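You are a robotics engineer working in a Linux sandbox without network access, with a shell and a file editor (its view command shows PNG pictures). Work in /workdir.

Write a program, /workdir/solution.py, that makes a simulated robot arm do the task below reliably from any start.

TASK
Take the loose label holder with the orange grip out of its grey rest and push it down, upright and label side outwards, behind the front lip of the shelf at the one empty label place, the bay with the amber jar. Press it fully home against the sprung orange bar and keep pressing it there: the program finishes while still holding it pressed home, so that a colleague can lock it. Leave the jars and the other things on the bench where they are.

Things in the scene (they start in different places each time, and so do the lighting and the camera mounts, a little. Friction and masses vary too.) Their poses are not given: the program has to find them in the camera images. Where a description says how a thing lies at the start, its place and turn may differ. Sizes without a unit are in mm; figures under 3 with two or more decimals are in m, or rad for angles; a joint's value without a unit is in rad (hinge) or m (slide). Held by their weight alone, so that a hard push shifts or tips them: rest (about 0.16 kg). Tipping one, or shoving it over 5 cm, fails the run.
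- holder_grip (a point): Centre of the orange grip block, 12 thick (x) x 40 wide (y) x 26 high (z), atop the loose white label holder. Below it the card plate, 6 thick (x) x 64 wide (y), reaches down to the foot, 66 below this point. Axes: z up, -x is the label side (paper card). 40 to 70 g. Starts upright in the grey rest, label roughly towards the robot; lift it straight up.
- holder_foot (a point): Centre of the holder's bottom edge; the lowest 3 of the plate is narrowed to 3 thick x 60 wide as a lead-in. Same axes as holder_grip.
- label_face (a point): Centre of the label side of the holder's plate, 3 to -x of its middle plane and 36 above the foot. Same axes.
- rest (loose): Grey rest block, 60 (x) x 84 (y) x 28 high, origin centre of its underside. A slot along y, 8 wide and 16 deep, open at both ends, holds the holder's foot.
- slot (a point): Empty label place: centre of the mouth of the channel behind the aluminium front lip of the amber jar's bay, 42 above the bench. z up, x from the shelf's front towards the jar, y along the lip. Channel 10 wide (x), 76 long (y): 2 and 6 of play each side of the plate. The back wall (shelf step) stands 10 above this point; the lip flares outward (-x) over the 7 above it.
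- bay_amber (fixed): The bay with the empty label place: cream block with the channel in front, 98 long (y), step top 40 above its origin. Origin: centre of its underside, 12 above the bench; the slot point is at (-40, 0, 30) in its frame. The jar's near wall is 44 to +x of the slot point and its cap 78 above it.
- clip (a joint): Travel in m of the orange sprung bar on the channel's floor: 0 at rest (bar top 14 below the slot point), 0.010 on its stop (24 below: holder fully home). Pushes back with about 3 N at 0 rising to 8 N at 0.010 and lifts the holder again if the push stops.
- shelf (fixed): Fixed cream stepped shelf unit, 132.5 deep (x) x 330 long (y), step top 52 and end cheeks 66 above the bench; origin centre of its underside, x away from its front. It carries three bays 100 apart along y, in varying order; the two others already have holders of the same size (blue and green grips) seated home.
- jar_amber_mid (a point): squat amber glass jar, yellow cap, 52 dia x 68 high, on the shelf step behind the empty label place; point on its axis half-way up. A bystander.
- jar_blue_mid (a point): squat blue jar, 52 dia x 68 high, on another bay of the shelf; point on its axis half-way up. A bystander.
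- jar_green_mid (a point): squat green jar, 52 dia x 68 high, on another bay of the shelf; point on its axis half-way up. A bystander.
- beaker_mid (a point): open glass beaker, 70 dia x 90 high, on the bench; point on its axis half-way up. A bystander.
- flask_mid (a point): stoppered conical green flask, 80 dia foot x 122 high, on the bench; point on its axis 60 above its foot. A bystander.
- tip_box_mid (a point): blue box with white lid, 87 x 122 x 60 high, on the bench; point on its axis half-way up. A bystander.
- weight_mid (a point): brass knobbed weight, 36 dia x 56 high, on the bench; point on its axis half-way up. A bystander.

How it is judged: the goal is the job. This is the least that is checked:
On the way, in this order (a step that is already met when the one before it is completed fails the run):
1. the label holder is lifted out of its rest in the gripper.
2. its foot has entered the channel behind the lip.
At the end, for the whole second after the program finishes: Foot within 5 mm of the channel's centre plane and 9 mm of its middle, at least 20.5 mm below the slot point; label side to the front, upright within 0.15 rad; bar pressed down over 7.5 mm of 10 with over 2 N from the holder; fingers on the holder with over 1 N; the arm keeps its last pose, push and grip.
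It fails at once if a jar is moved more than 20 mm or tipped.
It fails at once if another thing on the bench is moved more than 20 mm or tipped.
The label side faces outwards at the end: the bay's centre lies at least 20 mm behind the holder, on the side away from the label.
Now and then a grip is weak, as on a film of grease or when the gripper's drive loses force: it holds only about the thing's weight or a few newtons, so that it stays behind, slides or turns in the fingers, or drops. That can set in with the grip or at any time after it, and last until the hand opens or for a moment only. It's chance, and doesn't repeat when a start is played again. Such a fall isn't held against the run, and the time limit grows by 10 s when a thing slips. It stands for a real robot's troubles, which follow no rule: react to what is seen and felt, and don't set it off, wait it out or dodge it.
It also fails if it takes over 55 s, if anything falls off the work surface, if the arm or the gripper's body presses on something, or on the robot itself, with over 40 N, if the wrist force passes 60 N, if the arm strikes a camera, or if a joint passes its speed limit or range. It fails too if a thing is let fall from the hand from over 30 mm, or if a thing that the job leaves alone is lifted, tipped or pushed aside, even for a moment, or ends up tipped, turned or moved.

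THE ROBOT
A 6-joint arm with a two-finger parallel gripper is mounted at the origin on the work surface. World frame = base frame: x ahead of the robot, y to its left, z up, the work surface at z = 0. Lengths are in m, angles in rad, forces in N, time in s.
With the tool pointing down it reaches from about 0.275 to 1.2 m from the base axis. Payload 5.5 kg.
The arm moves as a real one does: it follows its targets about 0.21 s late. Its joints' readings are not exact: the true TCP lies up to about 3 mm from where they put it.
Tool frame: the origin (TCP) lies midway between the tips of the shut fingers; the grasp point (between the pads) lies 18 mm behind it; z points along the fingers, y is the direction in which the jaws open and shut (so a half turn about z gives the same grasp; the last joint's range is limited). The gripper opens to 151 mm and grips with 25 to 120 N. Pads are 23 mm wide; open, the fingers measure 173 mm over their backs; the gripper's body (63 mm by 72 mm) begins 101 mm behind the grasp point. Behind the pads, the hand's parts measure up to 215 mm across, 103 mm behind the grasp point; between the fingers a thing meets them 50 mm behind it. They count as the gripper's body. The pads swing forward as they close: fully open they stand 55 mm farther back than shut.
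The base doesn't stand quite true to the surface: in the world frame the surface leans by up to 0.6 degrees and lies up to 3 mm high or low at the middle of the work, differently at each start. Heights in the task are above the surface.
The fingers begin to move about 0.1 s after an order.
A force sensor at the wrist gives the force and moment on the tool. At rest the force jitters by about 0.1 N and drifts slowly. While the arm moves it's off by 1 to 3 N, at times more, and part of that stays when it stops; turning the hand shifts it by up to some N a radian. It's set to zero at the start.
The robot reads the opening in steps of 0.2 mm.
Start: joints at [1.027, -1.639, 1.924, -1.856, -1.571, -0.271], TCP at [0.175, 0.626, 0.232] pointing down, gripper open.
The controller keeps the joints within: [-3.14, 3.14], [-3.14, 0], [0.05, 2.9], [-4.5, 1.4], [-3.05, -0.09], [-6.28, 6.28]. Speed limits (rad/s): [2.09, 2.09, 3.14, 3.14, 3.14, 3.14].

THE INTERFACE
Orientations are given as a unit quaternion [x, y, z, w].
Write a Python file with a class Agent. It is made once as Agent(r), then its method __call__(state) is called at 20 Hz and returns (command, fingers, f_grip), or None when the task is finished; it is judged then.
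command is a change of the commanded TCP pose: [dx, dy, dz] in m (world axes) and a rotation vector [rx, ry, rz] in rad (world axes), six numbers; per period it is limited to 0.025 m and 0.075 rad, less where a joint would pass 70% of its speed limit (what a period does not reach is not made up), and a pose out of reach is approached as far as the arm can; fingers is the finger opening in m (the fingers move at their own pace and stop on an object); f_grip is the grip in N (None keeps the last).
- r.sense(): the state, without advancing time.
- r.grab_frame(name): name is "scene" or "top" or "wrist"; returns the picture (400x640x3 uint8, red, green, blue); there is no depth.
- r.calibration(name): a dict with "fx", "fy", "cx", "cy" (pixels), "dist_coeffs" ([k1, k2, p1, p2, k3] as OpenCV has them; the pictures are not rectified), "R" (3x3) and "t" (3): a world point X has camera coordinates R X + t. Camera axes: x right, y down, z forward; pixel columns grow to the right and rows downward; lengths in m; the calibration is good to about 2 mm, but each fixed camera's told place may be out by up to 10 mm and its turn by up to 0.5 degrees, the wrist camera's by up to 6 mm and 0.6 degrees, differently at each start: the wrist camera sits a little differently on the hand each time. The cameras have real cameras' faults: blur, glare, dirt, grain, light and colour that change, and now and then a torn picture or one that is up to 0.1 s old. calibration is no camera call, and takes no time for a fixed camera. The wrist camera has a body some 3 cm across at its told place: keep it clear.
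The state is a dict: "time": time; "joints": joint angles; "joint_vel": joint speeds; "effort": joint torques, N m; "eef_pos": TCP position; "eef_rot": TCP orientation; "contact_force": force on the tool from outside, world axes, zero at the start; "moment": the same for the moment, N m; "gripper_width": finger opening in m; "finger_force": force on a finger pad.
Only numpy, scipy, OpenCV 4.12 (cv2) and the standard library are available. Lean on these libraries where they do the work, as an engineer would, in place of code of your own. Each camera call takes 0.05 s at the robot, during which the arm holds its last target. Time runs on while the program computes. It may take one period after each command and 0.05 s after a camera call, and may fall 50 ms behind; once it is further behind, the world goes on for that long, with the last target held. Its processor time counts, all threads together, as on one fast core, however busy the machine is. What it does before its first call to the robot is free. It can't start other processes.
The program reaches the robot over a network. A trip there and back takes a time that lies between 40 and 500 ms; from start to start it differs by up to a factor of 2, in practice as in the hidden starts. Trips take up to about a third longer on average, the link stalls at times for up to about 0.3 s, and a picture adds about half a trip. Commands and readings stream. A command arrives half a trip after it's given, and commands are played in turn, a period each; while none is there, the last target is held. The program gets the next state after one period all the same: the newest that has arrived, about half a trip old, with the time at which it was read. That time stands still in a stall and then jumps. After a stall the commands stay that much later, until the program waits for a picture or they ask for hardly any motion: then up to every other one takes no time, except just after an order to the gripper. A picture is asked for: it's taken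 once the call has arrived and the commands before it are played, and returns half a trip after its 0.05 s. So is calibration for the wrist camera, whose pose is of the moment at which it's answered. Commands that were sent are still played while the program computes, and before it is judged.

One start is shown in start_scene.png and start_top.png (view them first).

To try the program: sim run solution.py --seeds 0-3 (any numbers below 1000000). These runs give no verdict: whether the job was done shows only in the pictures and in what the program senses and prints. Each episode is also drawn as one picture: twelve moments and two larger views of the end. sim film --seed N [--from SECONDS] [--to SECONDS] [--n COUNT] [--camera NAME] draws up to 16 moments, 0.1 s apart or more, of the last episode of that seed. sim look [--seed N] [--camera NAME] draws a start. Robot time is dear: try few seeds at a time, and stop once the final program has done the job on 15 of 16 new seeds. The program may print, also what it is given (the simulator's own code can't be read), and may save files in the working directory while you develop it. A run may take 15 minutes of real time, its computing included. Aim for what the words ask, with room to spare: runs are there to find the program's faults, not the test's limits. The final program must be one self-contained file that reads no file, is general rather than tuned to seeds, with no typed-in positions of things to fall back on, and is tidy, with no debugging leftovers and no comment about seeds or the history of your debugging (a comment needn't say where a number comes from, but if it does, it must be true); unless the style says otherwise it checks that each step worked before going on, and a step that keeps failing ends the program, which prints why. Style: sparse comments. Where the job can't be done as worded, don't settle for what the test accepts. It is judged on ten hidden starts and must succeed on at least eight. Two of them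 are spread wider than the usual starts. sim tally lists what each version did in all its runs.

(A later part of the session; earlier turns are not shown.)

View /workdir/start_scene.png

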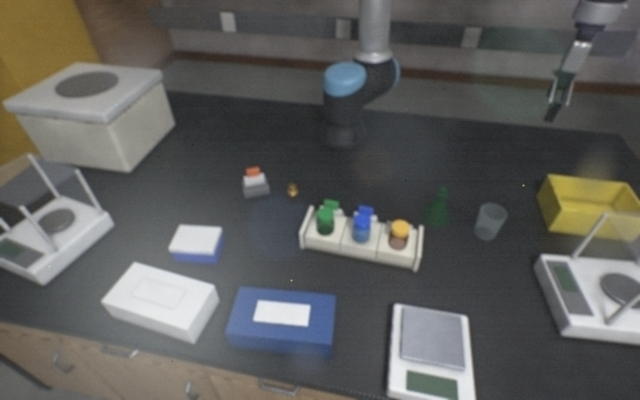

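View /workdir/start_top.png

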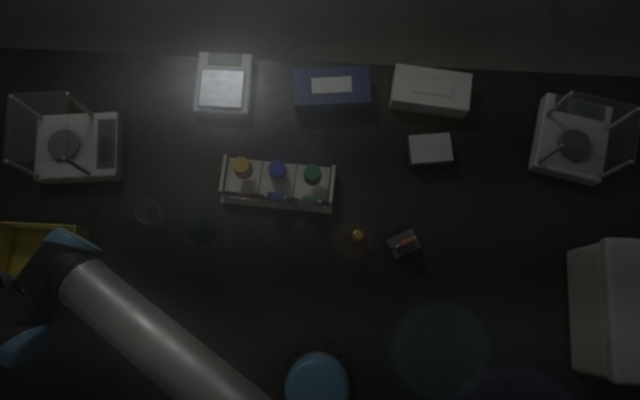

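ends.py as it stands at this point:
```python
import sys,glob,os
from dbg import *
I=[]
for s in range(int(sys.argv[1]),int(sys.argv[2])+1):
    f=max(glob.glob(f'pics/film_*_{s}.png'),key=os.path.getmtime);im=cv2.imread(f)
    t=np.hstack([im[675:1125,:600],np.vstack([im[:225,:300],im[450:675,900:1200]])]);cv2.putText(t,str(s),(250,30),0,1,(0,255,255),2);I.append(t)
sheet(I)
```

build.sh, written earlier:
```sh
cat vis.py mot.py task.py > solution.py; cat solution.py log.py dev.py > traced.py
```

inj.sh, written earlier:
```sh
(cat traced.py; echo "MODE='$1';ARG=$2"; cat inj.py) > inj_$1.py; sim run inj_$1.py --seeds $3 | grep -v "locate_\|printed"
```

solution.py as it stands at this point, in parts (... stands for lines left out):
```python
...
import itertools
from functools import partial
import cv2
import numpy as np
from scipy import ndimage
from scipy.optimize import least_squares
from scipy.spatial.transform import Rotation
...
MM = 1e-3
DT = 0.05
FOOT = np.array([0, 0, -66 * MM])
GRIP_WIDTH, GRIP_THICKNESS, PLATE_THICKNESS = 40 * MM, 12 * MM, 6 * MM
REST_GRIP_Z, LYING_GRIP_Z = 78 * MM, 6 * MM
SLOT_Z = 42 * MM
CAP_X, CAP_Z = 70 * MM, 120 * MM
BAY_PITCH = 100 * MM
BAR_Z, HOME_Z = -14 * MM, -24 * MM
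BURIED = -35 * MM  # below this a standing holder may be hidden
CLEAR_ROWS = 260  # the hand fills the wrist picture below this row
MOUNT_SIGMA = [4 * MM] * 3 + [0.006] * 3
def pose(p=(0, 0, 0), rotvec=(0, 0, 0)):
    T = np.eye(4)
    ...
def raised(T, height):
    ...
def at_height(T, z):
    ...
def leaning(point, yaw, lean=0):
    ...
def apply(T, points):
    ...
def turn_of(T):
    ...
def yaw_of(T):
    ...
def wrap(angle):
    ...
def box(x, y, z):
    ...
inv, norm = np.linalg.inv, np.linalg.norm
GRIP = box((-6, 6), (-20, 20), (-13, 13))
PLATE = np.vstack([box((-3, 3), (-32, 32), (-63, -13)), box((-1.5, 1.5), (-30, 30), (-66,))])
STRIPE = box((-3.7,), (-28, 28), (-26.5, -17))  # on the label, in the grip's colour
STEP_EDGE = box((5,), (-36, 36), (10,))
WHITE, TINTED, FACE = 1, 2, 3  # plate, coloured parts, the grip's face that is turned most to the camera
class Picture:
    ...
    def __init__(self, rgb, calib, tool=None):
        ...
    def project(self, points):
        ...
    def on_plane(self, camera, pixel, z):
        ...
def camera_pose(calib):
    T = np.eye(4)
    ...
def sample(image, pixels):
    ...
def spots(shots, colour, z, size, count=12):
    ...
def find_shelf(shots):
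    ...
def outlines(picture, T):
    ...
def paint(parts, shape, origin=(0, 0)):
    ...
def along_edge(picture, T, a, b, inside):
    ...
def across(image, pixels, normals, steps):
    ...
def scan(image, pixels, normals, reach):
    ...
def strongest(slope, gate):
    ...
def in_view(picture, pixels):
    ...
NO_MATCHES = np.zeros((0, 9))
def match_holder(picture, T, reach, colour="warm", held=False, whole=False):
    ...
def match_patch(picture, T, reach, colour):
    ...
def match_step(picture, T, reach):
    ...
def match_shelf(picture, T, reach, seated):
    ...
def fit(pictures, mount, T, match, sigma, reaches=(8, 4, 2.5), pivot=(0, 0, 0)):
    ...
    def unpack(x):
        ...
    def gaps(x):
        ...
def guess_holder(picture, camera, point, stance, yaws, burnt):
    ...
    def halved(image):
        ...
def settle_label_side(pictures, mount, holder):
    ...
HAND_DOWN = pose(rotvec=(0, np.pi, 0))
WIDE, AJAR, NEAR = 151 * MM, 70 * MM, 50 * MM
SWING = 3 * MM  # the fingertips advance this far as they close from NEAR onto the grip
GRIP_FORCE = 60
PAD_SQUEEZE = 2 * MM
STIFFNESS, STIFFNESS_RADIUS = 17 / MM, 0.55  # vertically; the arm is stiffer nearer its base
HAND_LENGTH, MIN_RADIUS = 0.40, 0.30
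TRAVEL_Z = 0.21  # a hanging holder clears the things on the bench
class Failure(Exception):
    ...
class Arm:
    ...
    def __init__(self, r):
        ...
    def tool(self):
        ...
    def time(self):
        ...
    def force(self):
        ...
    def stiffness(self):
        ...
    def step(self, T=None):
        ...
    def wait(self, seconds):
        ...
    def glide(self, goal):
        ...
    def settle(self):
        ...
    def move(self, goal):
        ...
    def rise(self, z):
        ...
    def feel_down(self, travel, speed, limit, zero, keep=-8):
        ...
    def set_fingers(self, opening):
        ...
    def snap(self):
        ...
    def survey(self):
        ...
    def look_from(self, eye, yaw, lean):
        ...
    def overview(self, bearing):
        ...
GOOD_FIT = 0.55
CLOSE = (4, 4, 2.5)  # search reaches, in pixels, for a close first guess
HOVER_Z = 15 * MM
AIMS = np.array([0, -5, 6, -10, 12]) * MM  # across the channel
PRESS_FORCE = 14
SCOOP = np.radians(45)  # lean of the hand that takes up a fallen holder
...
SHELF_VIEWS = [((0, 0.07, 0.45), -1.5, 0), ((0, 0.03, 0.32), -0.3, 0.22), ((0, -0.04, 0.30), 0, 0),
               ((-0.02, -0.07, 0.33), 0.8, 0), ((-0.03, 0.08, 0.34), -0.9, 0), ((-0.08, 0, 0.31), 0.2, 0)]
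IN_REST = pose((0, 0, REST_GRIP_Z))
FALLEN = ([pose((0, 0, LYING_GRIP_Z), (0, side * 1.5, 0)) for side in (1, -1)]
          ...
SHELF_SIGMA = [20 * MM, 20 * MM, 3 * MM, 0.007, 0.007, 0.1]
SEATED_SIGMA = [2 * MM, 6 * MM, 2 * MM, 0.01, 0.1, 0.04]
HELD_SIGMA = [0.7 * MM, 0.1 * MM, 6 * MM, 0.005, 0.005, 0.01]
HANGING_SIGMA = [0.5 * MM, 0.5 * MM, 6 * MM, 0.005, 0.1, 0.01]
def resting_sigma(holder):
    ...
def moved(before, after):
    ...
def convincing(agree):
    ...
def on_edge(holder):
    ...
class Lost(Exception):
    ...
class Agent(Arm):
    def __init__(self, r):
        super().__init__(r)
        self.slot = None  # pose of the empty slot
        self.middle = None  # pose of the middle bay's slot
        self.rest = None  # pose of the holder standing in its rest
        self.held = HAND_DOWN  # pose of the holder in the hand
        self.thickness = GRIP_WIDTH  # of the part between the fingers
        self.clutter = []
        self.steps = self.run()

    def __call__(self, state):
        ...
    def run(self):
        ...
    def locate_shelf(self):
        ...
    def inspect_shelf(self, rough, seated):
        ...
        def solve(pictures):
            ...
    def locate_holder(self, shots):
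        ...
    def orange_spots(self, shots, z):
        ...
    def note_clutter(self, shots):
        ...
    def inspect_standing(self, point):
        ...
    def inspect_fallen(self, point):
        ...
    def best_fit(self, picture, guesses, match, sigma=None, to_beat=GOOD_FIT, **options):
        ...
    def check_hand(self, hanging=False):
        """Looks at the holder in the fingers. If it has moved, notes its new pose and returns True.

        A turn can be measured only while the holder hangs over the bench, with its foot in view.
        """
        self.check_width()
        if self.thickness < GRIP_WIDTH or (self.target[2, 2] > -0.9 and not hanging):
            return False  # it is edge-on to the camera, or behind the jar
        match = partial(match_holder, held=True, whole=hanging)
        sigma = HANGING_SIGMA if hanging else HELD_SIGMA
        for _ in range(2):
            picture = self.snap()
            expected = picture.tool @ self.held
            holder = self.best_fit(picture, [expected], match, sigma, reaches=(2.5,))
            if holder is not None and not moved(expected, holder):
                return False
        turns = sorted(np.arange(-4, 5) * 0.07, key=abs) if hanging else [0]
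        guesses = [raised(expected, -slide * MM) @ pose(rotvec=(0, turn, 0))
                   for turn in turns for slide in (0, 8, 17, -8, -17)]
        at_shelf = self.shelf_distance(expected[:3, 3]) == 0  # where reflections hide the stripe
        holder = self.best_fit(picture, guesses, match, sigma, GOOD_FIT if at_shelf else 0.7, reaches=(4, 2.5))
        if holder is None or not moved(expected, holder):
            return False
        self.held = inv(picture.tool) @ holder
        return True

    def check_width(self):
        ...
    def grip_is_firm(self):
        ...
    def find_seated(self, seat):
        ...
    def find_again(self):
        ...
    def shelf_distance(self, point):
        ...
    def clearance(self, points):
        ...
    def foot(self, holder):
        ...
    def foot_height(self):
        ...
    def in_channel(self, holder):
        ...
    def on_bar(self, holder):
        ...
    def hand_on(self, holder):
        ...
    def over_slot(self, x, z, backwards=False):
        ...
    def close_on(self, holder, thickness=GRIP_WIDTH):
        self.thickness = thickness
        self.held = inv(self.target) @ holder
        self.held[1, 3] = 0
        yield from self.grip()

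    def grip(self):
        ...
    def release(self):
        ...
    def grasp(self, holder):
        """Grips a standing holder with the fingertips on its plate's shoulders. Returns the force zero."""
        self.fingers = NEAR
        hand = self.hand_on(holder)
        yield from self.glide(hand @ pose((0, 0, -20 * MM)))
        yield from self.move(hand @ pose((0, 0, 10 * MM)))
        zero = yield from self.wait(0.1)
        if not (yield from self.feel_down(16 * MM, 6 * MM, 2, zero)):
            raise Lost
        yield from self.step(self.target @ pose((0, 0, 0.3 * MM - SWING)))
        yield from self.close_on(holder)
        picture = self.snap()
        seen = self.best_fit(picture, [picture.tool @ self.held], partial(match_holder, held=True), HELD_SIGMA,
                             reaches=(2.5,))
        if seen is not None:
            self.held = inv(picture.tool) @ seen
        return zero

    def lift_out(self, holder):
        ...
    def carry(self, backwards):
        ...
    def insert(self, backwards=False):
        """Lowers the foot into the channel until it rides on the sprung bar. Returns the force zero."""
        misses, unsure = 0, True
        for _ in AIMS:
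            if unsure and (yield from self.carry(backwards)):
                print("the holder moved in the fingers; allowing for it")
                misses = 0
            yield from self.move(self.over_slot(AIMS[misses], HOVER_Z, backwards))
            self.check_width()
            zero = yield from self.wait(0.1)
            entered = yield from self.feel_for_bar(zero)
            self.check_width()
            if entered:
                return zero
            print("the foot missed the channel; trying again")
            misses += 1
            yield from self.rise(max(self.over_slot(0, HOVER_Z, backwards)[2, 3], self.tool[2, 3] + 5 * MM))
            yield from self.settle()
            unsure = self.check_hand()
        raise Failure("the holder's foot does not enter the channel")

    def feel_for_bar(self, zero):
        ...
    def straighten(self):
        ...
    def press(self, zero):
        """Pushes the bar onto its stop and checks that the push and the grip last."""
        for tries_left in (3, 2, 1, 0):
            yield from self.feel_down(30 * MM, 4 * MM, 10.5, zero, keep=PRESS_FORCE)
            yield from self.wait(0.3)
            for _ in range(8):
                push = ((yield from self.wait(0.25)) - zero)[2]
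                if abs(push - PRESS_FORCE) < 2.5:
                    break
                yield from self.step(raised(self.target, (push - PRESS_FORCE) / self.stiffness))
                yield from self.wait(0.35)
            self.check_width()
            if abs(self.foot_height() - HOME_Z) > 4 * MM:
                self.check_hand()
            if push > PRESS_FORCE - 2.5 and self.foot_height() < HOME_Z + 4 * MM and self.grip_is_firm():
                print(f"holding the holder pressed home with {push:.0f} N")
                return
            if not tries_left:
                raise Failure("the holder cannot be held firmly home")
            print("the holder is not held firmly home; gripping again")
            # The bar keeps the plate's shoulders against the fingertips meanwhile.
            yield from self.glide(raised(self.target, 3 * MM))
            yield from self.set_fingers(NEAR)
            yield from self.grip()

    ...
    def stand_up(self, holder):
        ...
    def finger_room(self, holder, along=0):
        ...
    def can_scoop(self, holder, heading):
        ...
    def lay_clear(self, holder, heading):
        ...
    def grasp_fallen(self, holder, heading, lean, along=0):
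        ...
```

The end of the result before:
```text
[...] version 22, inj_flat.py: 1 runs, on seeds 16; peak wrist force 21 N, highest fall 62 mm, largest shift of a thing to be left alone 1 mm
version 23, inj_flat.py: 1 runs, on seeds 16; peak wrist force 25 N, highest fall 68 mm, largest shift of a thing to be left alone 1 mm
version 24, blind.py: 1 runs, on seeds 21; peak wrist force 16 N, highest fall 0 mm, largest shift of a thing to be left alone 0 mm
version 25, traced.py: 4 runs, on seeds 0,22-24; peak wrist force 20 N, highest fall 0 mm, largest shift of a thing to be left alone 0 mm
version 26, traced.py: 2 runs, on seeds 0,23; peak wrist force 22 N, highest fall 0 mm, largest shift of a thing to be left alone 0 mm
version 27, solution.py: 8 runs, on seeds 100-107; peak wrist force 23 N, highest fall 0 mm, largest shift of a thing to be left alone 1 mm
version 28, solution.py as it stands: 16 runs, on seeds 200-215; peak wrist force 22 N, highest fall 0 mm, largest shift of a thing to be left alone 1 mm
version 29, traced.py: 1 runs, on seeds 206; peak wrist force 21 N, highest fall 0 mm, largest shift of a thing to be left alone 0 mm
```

```bash
cd /workdir; python3 - <<'E'
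s=open('task.py').read()
old=s[s.index("        seen = self.best_fit(picture, [picture.tool"):s.index("        return zero\n\n    def lift_out")]
s=s.replace(old,'''        felt = picture.tool @ self.held
        guesses = [raised(felt, shift * MM) for shift in (0, -4, 4)]
        seen = self.best_fit(picture, guesses, partial(match_holder, held=True), HELD_SIGMA, reaches=CLOSE)
        if seen is not None:
            self.sight_error = inv(felt) @ seen
''')
s=s.replace("        self.thickness = GRIP_WIDTH  # of","        self.sight_error = np.eye(4)  # where the camera sees the held holder, in the holder's frame\n        self.thickness = GRIP_WIDTH  # of")
s=s.replace("        self.thickness = thickness\n","        self.thickness, self.sight_error = thickness, np.eye(4)\n")
s=s.replace("expected = picture.tool @ self.held\n","expected = picture.tool @ self.held @ self.sight_error\n")
s=s.replace("self.held = inv(picture.tool) @ holder\n","self.held = inv(picture.tool) @ holder @ inv(self.sight_error)\n")
s=s.replace("- HOME_Z) > 4 * MM","- HOME_Z) > 5 * MM").replace("< HOME_Z + 4 * MM","< HOME_Z + 5 * MM")
open('task.py','w').write(s)
E
sh build.sh; awk 'length>120' solution.py; sim run traced.py --seeds 206 | grep -v printed:; sh inj.sh turn -0.12 16 | cut -c1-150
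```

```text
seed 206: ran (30.08 s, 0.36 s of it while the program computed)
  peaks (forces smoothed over 0.04 s; joint_speed as a share of its limit): {'wrist_N': 23.9, 'joint_speed': 0.5}
    LOG d/run_219724_9522
        fit [0.98 0.81 0.78] [ 7.5 -3.6 -2.4] [-0.003  0.002  0.036]
    7.4 locate_shelf [0.5862 0.1227 0.0396] [-0.0026  0.0024 -0.0858]
        multi 0.90 [26.4 10.9 39.1] [ 0.0032  0.0009 -0.4732]
        fit [0.84 0.9 ] [-2.4 -0.8  4.3] [-0.001 -0.005  0.002]
    11.4 locate_holder [ 0.4565 -0.2317  0.0769] [ 0.      0.     -0.4711]
    15.1 close_on [  0.    0.  -14.5] w0.0376 f61.0
        multi 0.86 0.88 0.86 [ -0.3   0.  -10.1] [-0.0006 -0.0021 -0.4699]
        fit [0.86] [ 0.4  0.  -0.9] [-0.    -0.002  0.002]
    16.3 lift_out 
        fit [0.87] [ 0.  -0.   0.6] [-0.    -0.017  0.   ]
    20.5 carry 
    26.1 insert foot [  0.3   0.1 -16.9] F [-1.  -0.   4.6]
    holding the holder pressed home with 16 N
    28.7 press foot [  0.9   0.1 -23.2] F [-3.8 -0.2 15.3]
seed 206 drawn, picture: /workdir/pics/film_68_206.png
1 run
seed 16: ran (34.74 s, 0.63 s of it while the program computed)
  peaks (forces smoothed over 0.04 s; joint_speed as a share of its limit): {'wrist_N': 15.32, 'joint_speed': 0.48}
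    LOG d/run_219750_6504
        fit [0.91 0.9  0.8 ] [2.1 0.3 3.5] [-0.001  0.004  0.001]
        multi 0.94 [26.5 17.9 35.5] [-0.0018  0.007   0.2052]
        fit [0.94 0.93] [-1.4  0.4  2.3] [-0.003  0.002 -0.001]
    14.7 close_on [  0.    0.  -13.5] w0.0376 f61.0
        multi 0.94 [ -0.   -0.  -13.2] [0.0002 0.0012 0.2015]
        fit [0.95] [ 0.1  0.  -0.3] [ 0.     0.001 -0.001]
    15.7 lift_out 
        fit [0.37] [ 0.   0.  -1.8] [-0.    -0.002  0.001]
        fit [0.29] [ 0.   0.  -1.7] [-0.    -0.003  0.001]
        multi 0.38 0.66 0.45 0.30 0.09 0.35 0.64 0.35 0.26 0.22 0.46 0.47 0.97 [-0.3 -0.1  1.3] [ 0.0043  0.1265 -0.0832]
    23.9 carry 
    the holder moved in the fingers; allowing for it
    30.0 insert foot [  0.5  -0.  -21.1] F [-0.5  0.1  4.6]
    holding the holder pressed home with 12 N
    33.4 press foot [  1.2  -0.1 -27.7] F [-1.7  0.8 12.4]
seed 16 drawn, picture: /workdir/pics/film_69_16.png
1 run
```

```bash
cd /workdir; sim run solution.py --seeds 300-307 | grep -v "printed:\|drawn"; sim run solution.py --seeds 308-315 | grep -v "printed:\|drawn"; rm m.png; python3 ends.py 300 307; mv m.png e1.png; python3 ends.py 308 315; mv m.png e2.png; sim tally solution.py | tail -2
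```

View /workdir/e1.png

View /workdir/e2.png

```text
seed 300: ran (29.19 s, 0.29 s of it while the program computed)
  peaks (forces smoothed over 0.04 s; joint_speed as a share of its limit): {'wrist_N': 17.99, 'joint_speed': 0.5}
    holding the holder pressed home with 13 N
seed 301: ran (31.99 s, 0.28 s of it while the program computed)
  peaks (forces smoothed over 0.04 s; joint_speed as a share of its limit): {'wrist_N': 16.27, 'joint_speed': 0.48}
    the grip feels weak - setting it down to grip again
    holding the holder pressed home with 12 N
seed 302: ran (30.33 s, 0.21 s of it while the program computed)
  peaks (forces smoothed over 0.04 s; joint_speed as a share of its limit): {'wrist_N': 20.88, 'joint_speed': 0.47}
    holding the holder pressed home with 14 N
seed 303: ran (31.5 s, 0.3 s of it while the program computed)
  peaks (forces smoothed over 0.04 s; joint_speed as a share of its limit): {'wrist_N': 17.99, 'joint_speed': 0.6}
    holding the holder pressed home with 12 N
seed 304: ran (29.6 s, 0.34 s of it while the program computed)
  peaks (forces smoothed over 0.04 s; joint_speed as a share of its limit): {'wrist_N': 19.09, 'joint_speed': 0.44}
    holding the holder pressed home with 14 N
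seed 305: ran (30.73 s, 0.29 s of it while the program computed)
  peaks (forces smoothed over 0.04 s; joint_speed as a share of its limit): {'wrist_N': 18.97, 'joint_speed': 0.58}
    holding the holder pressed home with 14 N
seed 306: ran (28.97 s, 0.33 s of it while the program computed)
  peaks (forces smoothed over 0.04 s; joint_speed as a share of its limit): {'wrist_N': 18.85, 'joint_speed': 0.51}
    holding the holder pressed home with 14 N
seed 307: ran (30.19 s, 0.4 s of it while the program computed)
  peaks (forces smoothed over 0.04 s; joint_speed as a share of its limit): {'wrist_N': 18.58, 'joint_speed': 0.44}
    holding the holder pressed home with 14 N
8 run
seed 308: ran (31.1 s, 0.35 s of it while the program computed)
  peaks (forces smoothed over 0.04 s; joint_speed as a share of its limit): {'wrist_N': 15.11, 'joint_speed': 0.5}
    holding the holder pressed home with 13 N
seed 309: ran (28.89 s, 0.38 s of it while the program computed)
  peaks (forces smoothed over 0.04 s; joint_speed as a share of its limit): {'wrist_N': 21.26, 'joint_speed': 0.45}
    holding the holder pressed home with 15 N
seed 310: ran (29.9 s, 0.2 s of it while the program computed)
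  peaks (forces smoothed over 0.04 s; joint_speed as a share of its limit): {'wrist_N': 22.11, 'joint_speed': 0.54}
    holding the holder pressed home with 15 N
seed 311: ran (29.11 s, 0.29 s of it while the program computed)
  peaks (forces smoothed over 0.04 s; joint_speed as a share of its limit): {'wrist_N': 18.72, 'joint_speed': 0.42}
    holding the holder pressed home with 15 N
seed 312: ran (30.11 s, 0.27 s of it while the program computed)
  peaks (forces smoothed over 0.04 s; joint_speed as a share of its limit): {'wrist_N': 18.56, 'joint_speed': 0.51}
    holding the holder pressed home with 15 N
seed 313: ran (29.87 s, 0.3 s of it while the program computed)
  peaks (forces smoothed over 0.04 s; joint_speed as a share of its limit): {'wrist_N': 21.57, 'joint_speed': 0.46}
    holding the holder pressed home with 15 N
seed 314: ran (30.36 s, 0.28 s of it while the program computed)
  peaks (forces smoothed over 0.04 s; joint_speed as a share of its limit): {'wrist_N': 19.56, 'joint_speed': 0.56}
    holding the holder pressed home with 16 N
seed 315: ran (30.93 s, 0.22 s of it while the program computed)
  peaks (forces smoothed over 0.04 s; joint_speed as a share of its limit): {'wrist_N': 17.82, 'joint_speed': 0.57}
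    holding the holder pressed home with 12 N
8 run
version 31, inj_turn.py: 1 runs, on seeds 16; peak wrist force 15 N, highest fall 0 mm, largest shift of a thing to be left alone 1 mm
version 32, solution.py as it stands: 16 runs, on seeds 300-315; peak wrist force 22 N, highest fall 0 mm, largest shift of a thing to be left alone 1 mm
```

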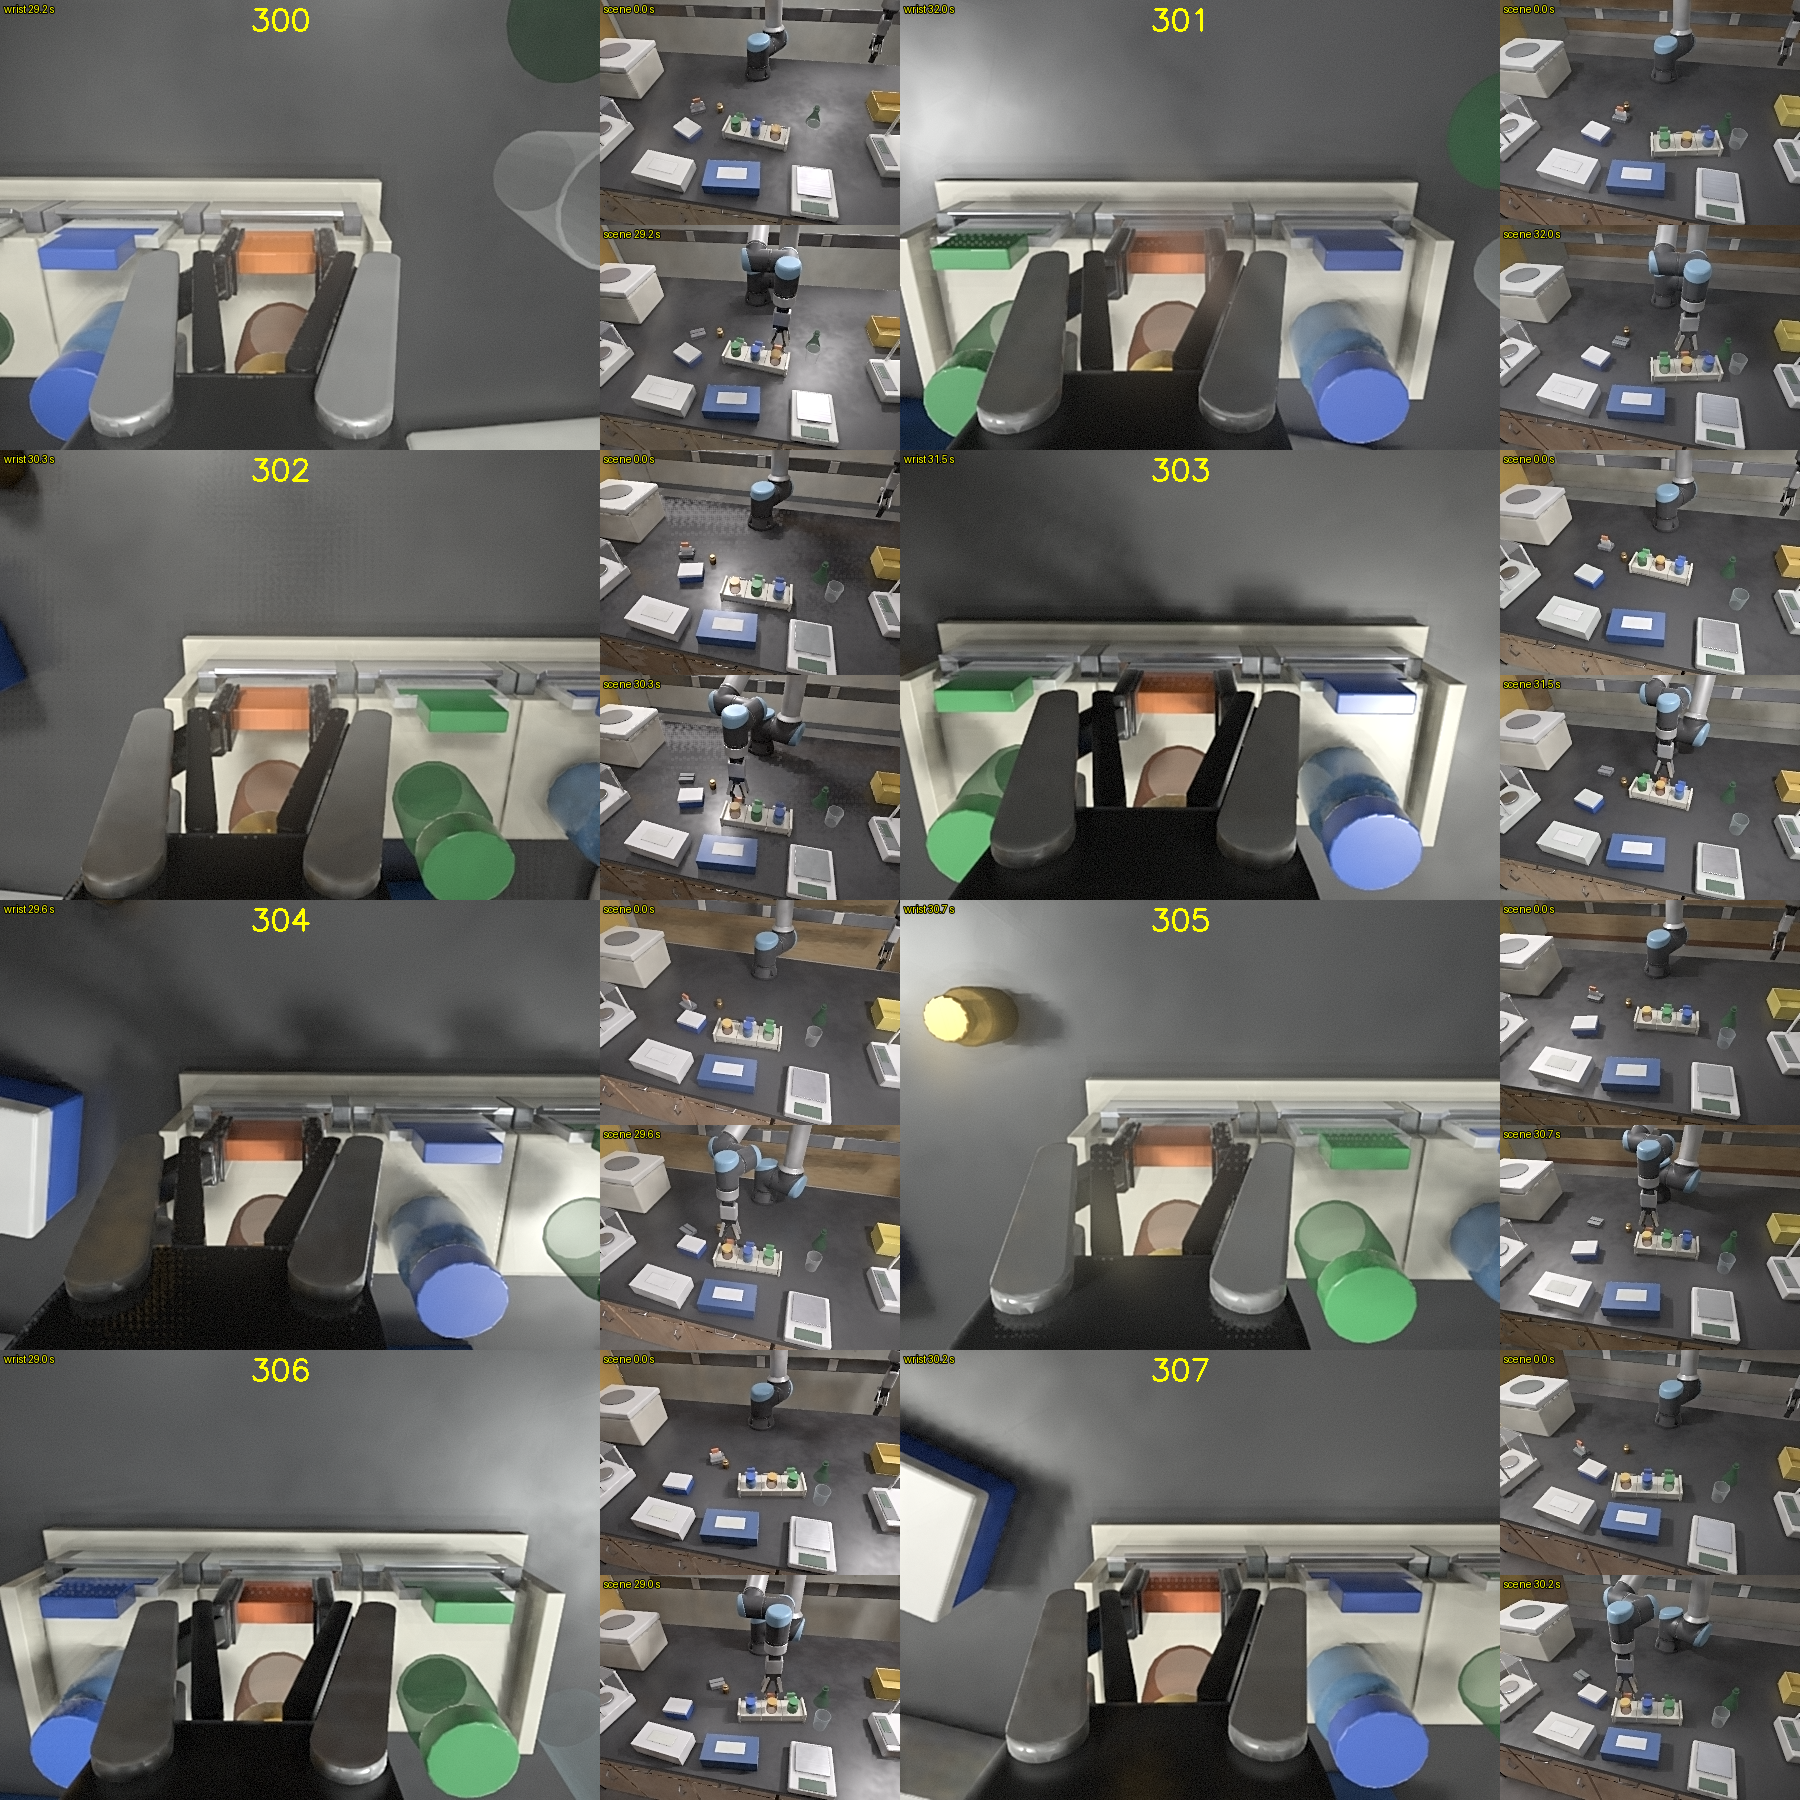

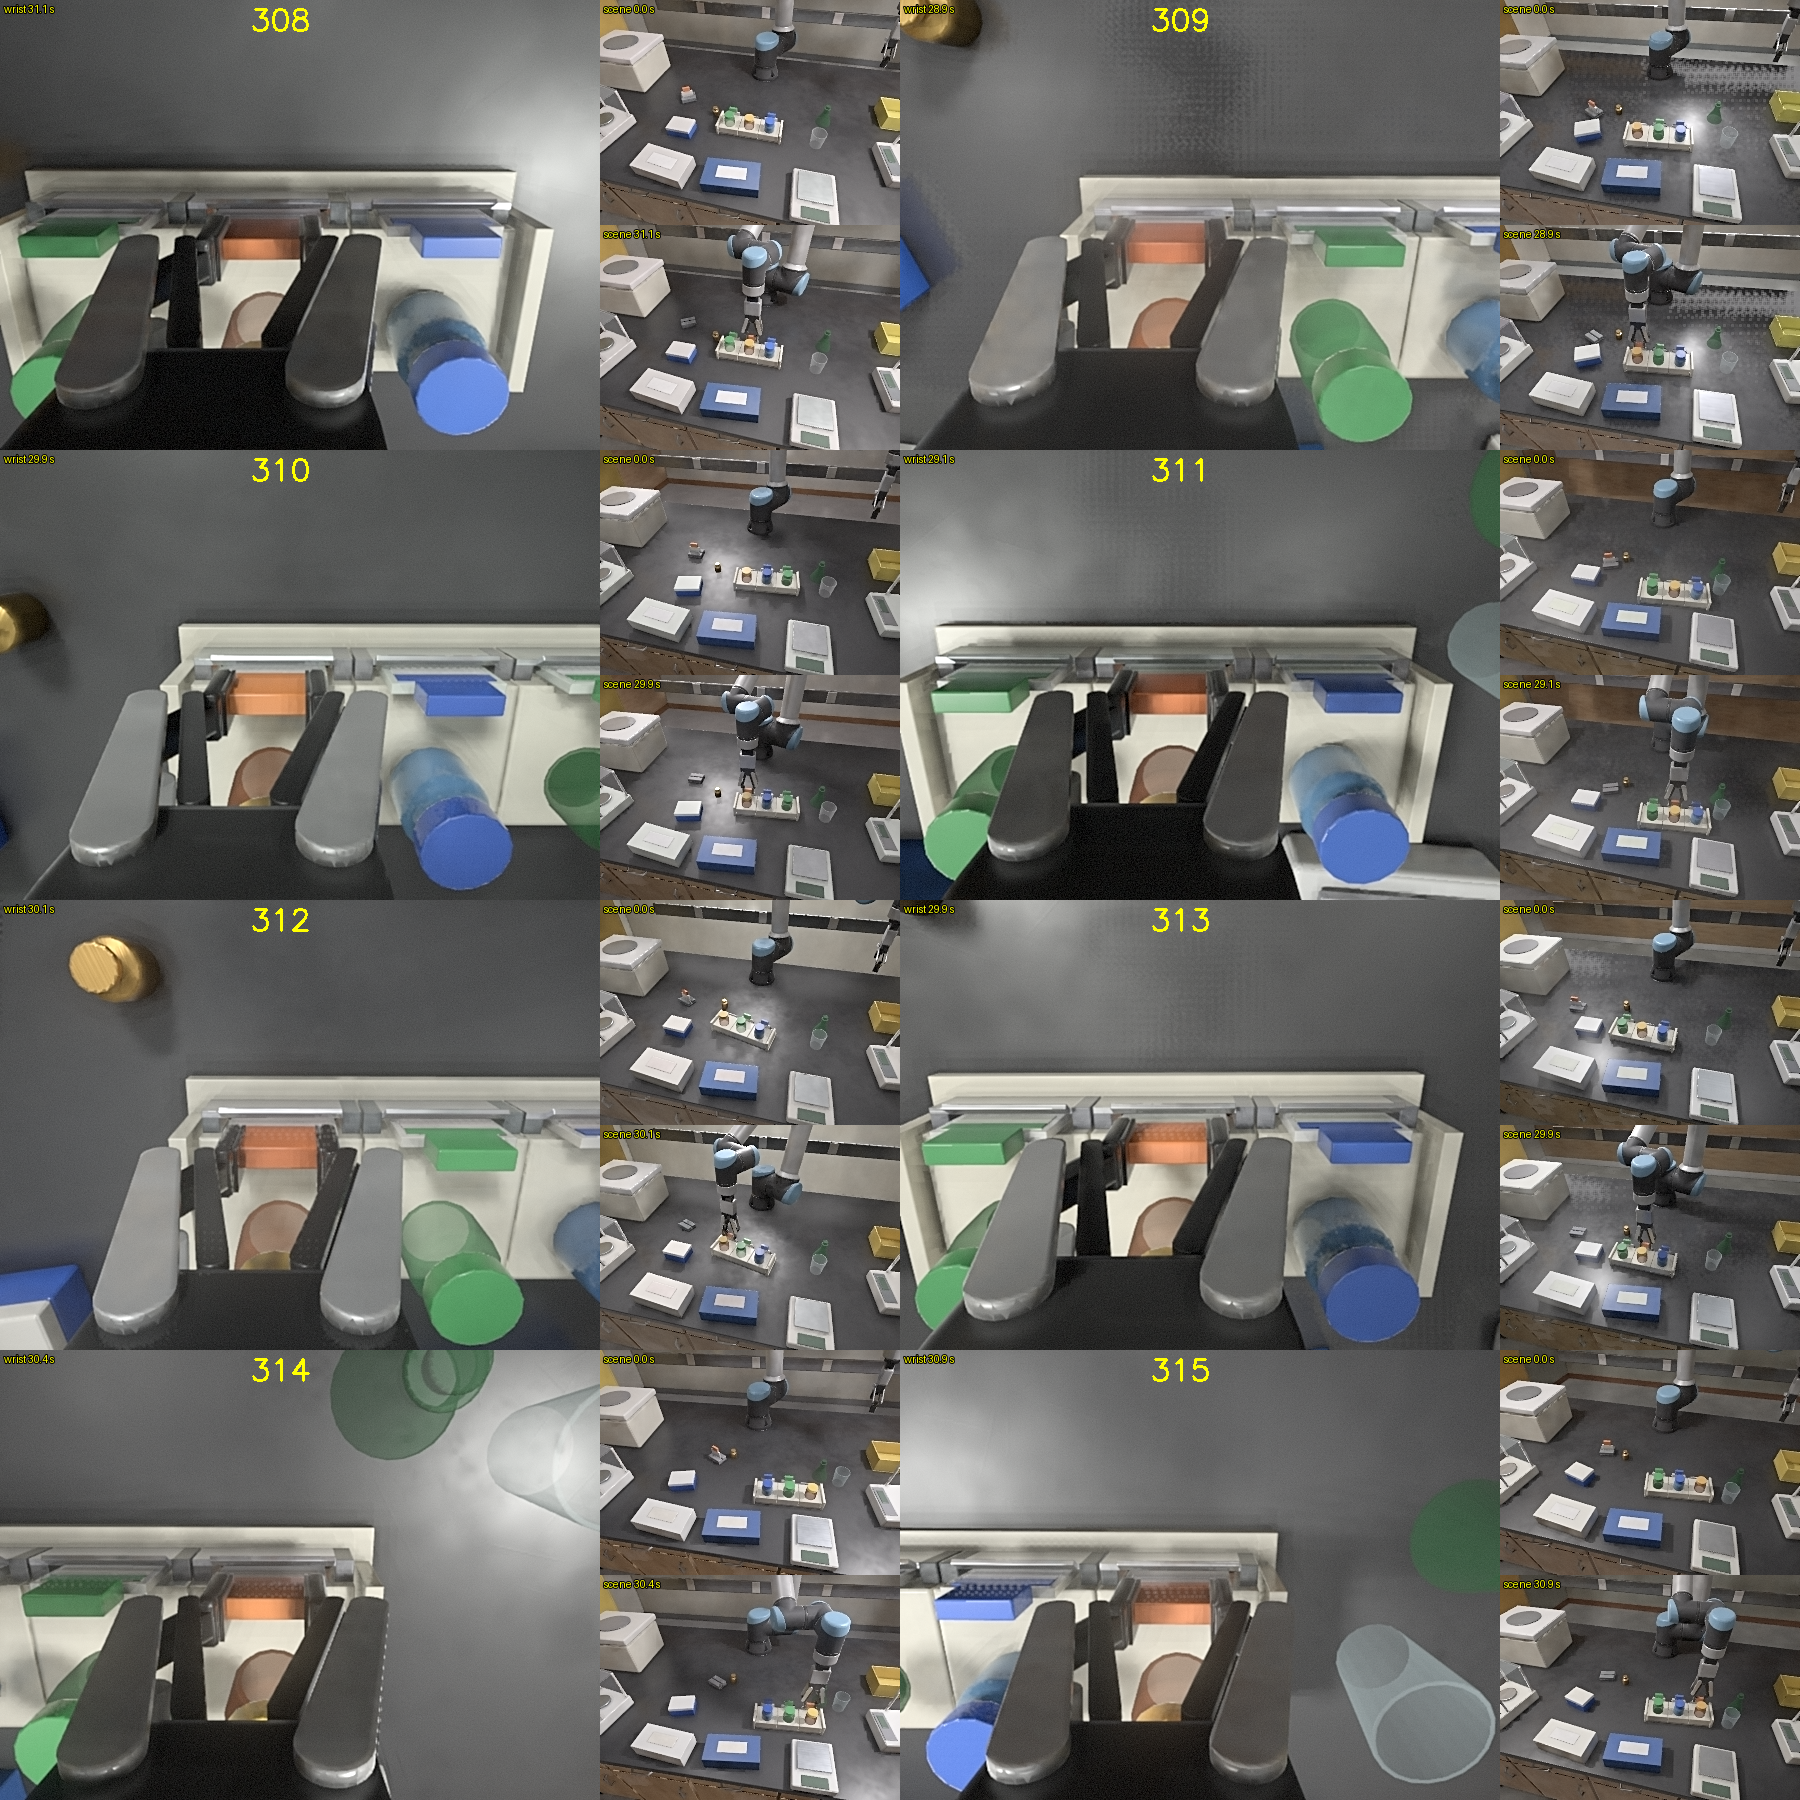

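```bash
cd /workdir; grep -n -i "seed\|pickle\|open(\|imwrite\|debug" solution.py; python3 - <<'E'
import ast,re
s=open('solution.py').read();t=ast.parse(s)
names={n.name for n in ast.walk(t) if isinstance(n,ast.FunctionDef)}|{n.id for n in ast.walk(t) if isinstance(n,ast.Name) and n.id.isupper()}
print('unused:',[n for n in names if len(re.findall(r'\b'+n+r'\b',s))<2 and not n.startswith('__')],len(s.splitlines()),'lines')
E
mkdir -p dev; for f in *.py *.sh e1.png e2.png slip.png; do [ $f = solution.py ] || mv $f dev/; done; mv d dev/; ls; sim tally solution.py | tail -1
```

```text
unused: [] 1026 lines
dev
pics
solution.py
start_scene.png
start_top.png
version 32, solution.py as it stands: 16 runs, on seeds 300-315; peak wrist force 22 N, highest fall 0 mm, largest shift of a thing to be left alone 1 mm
```

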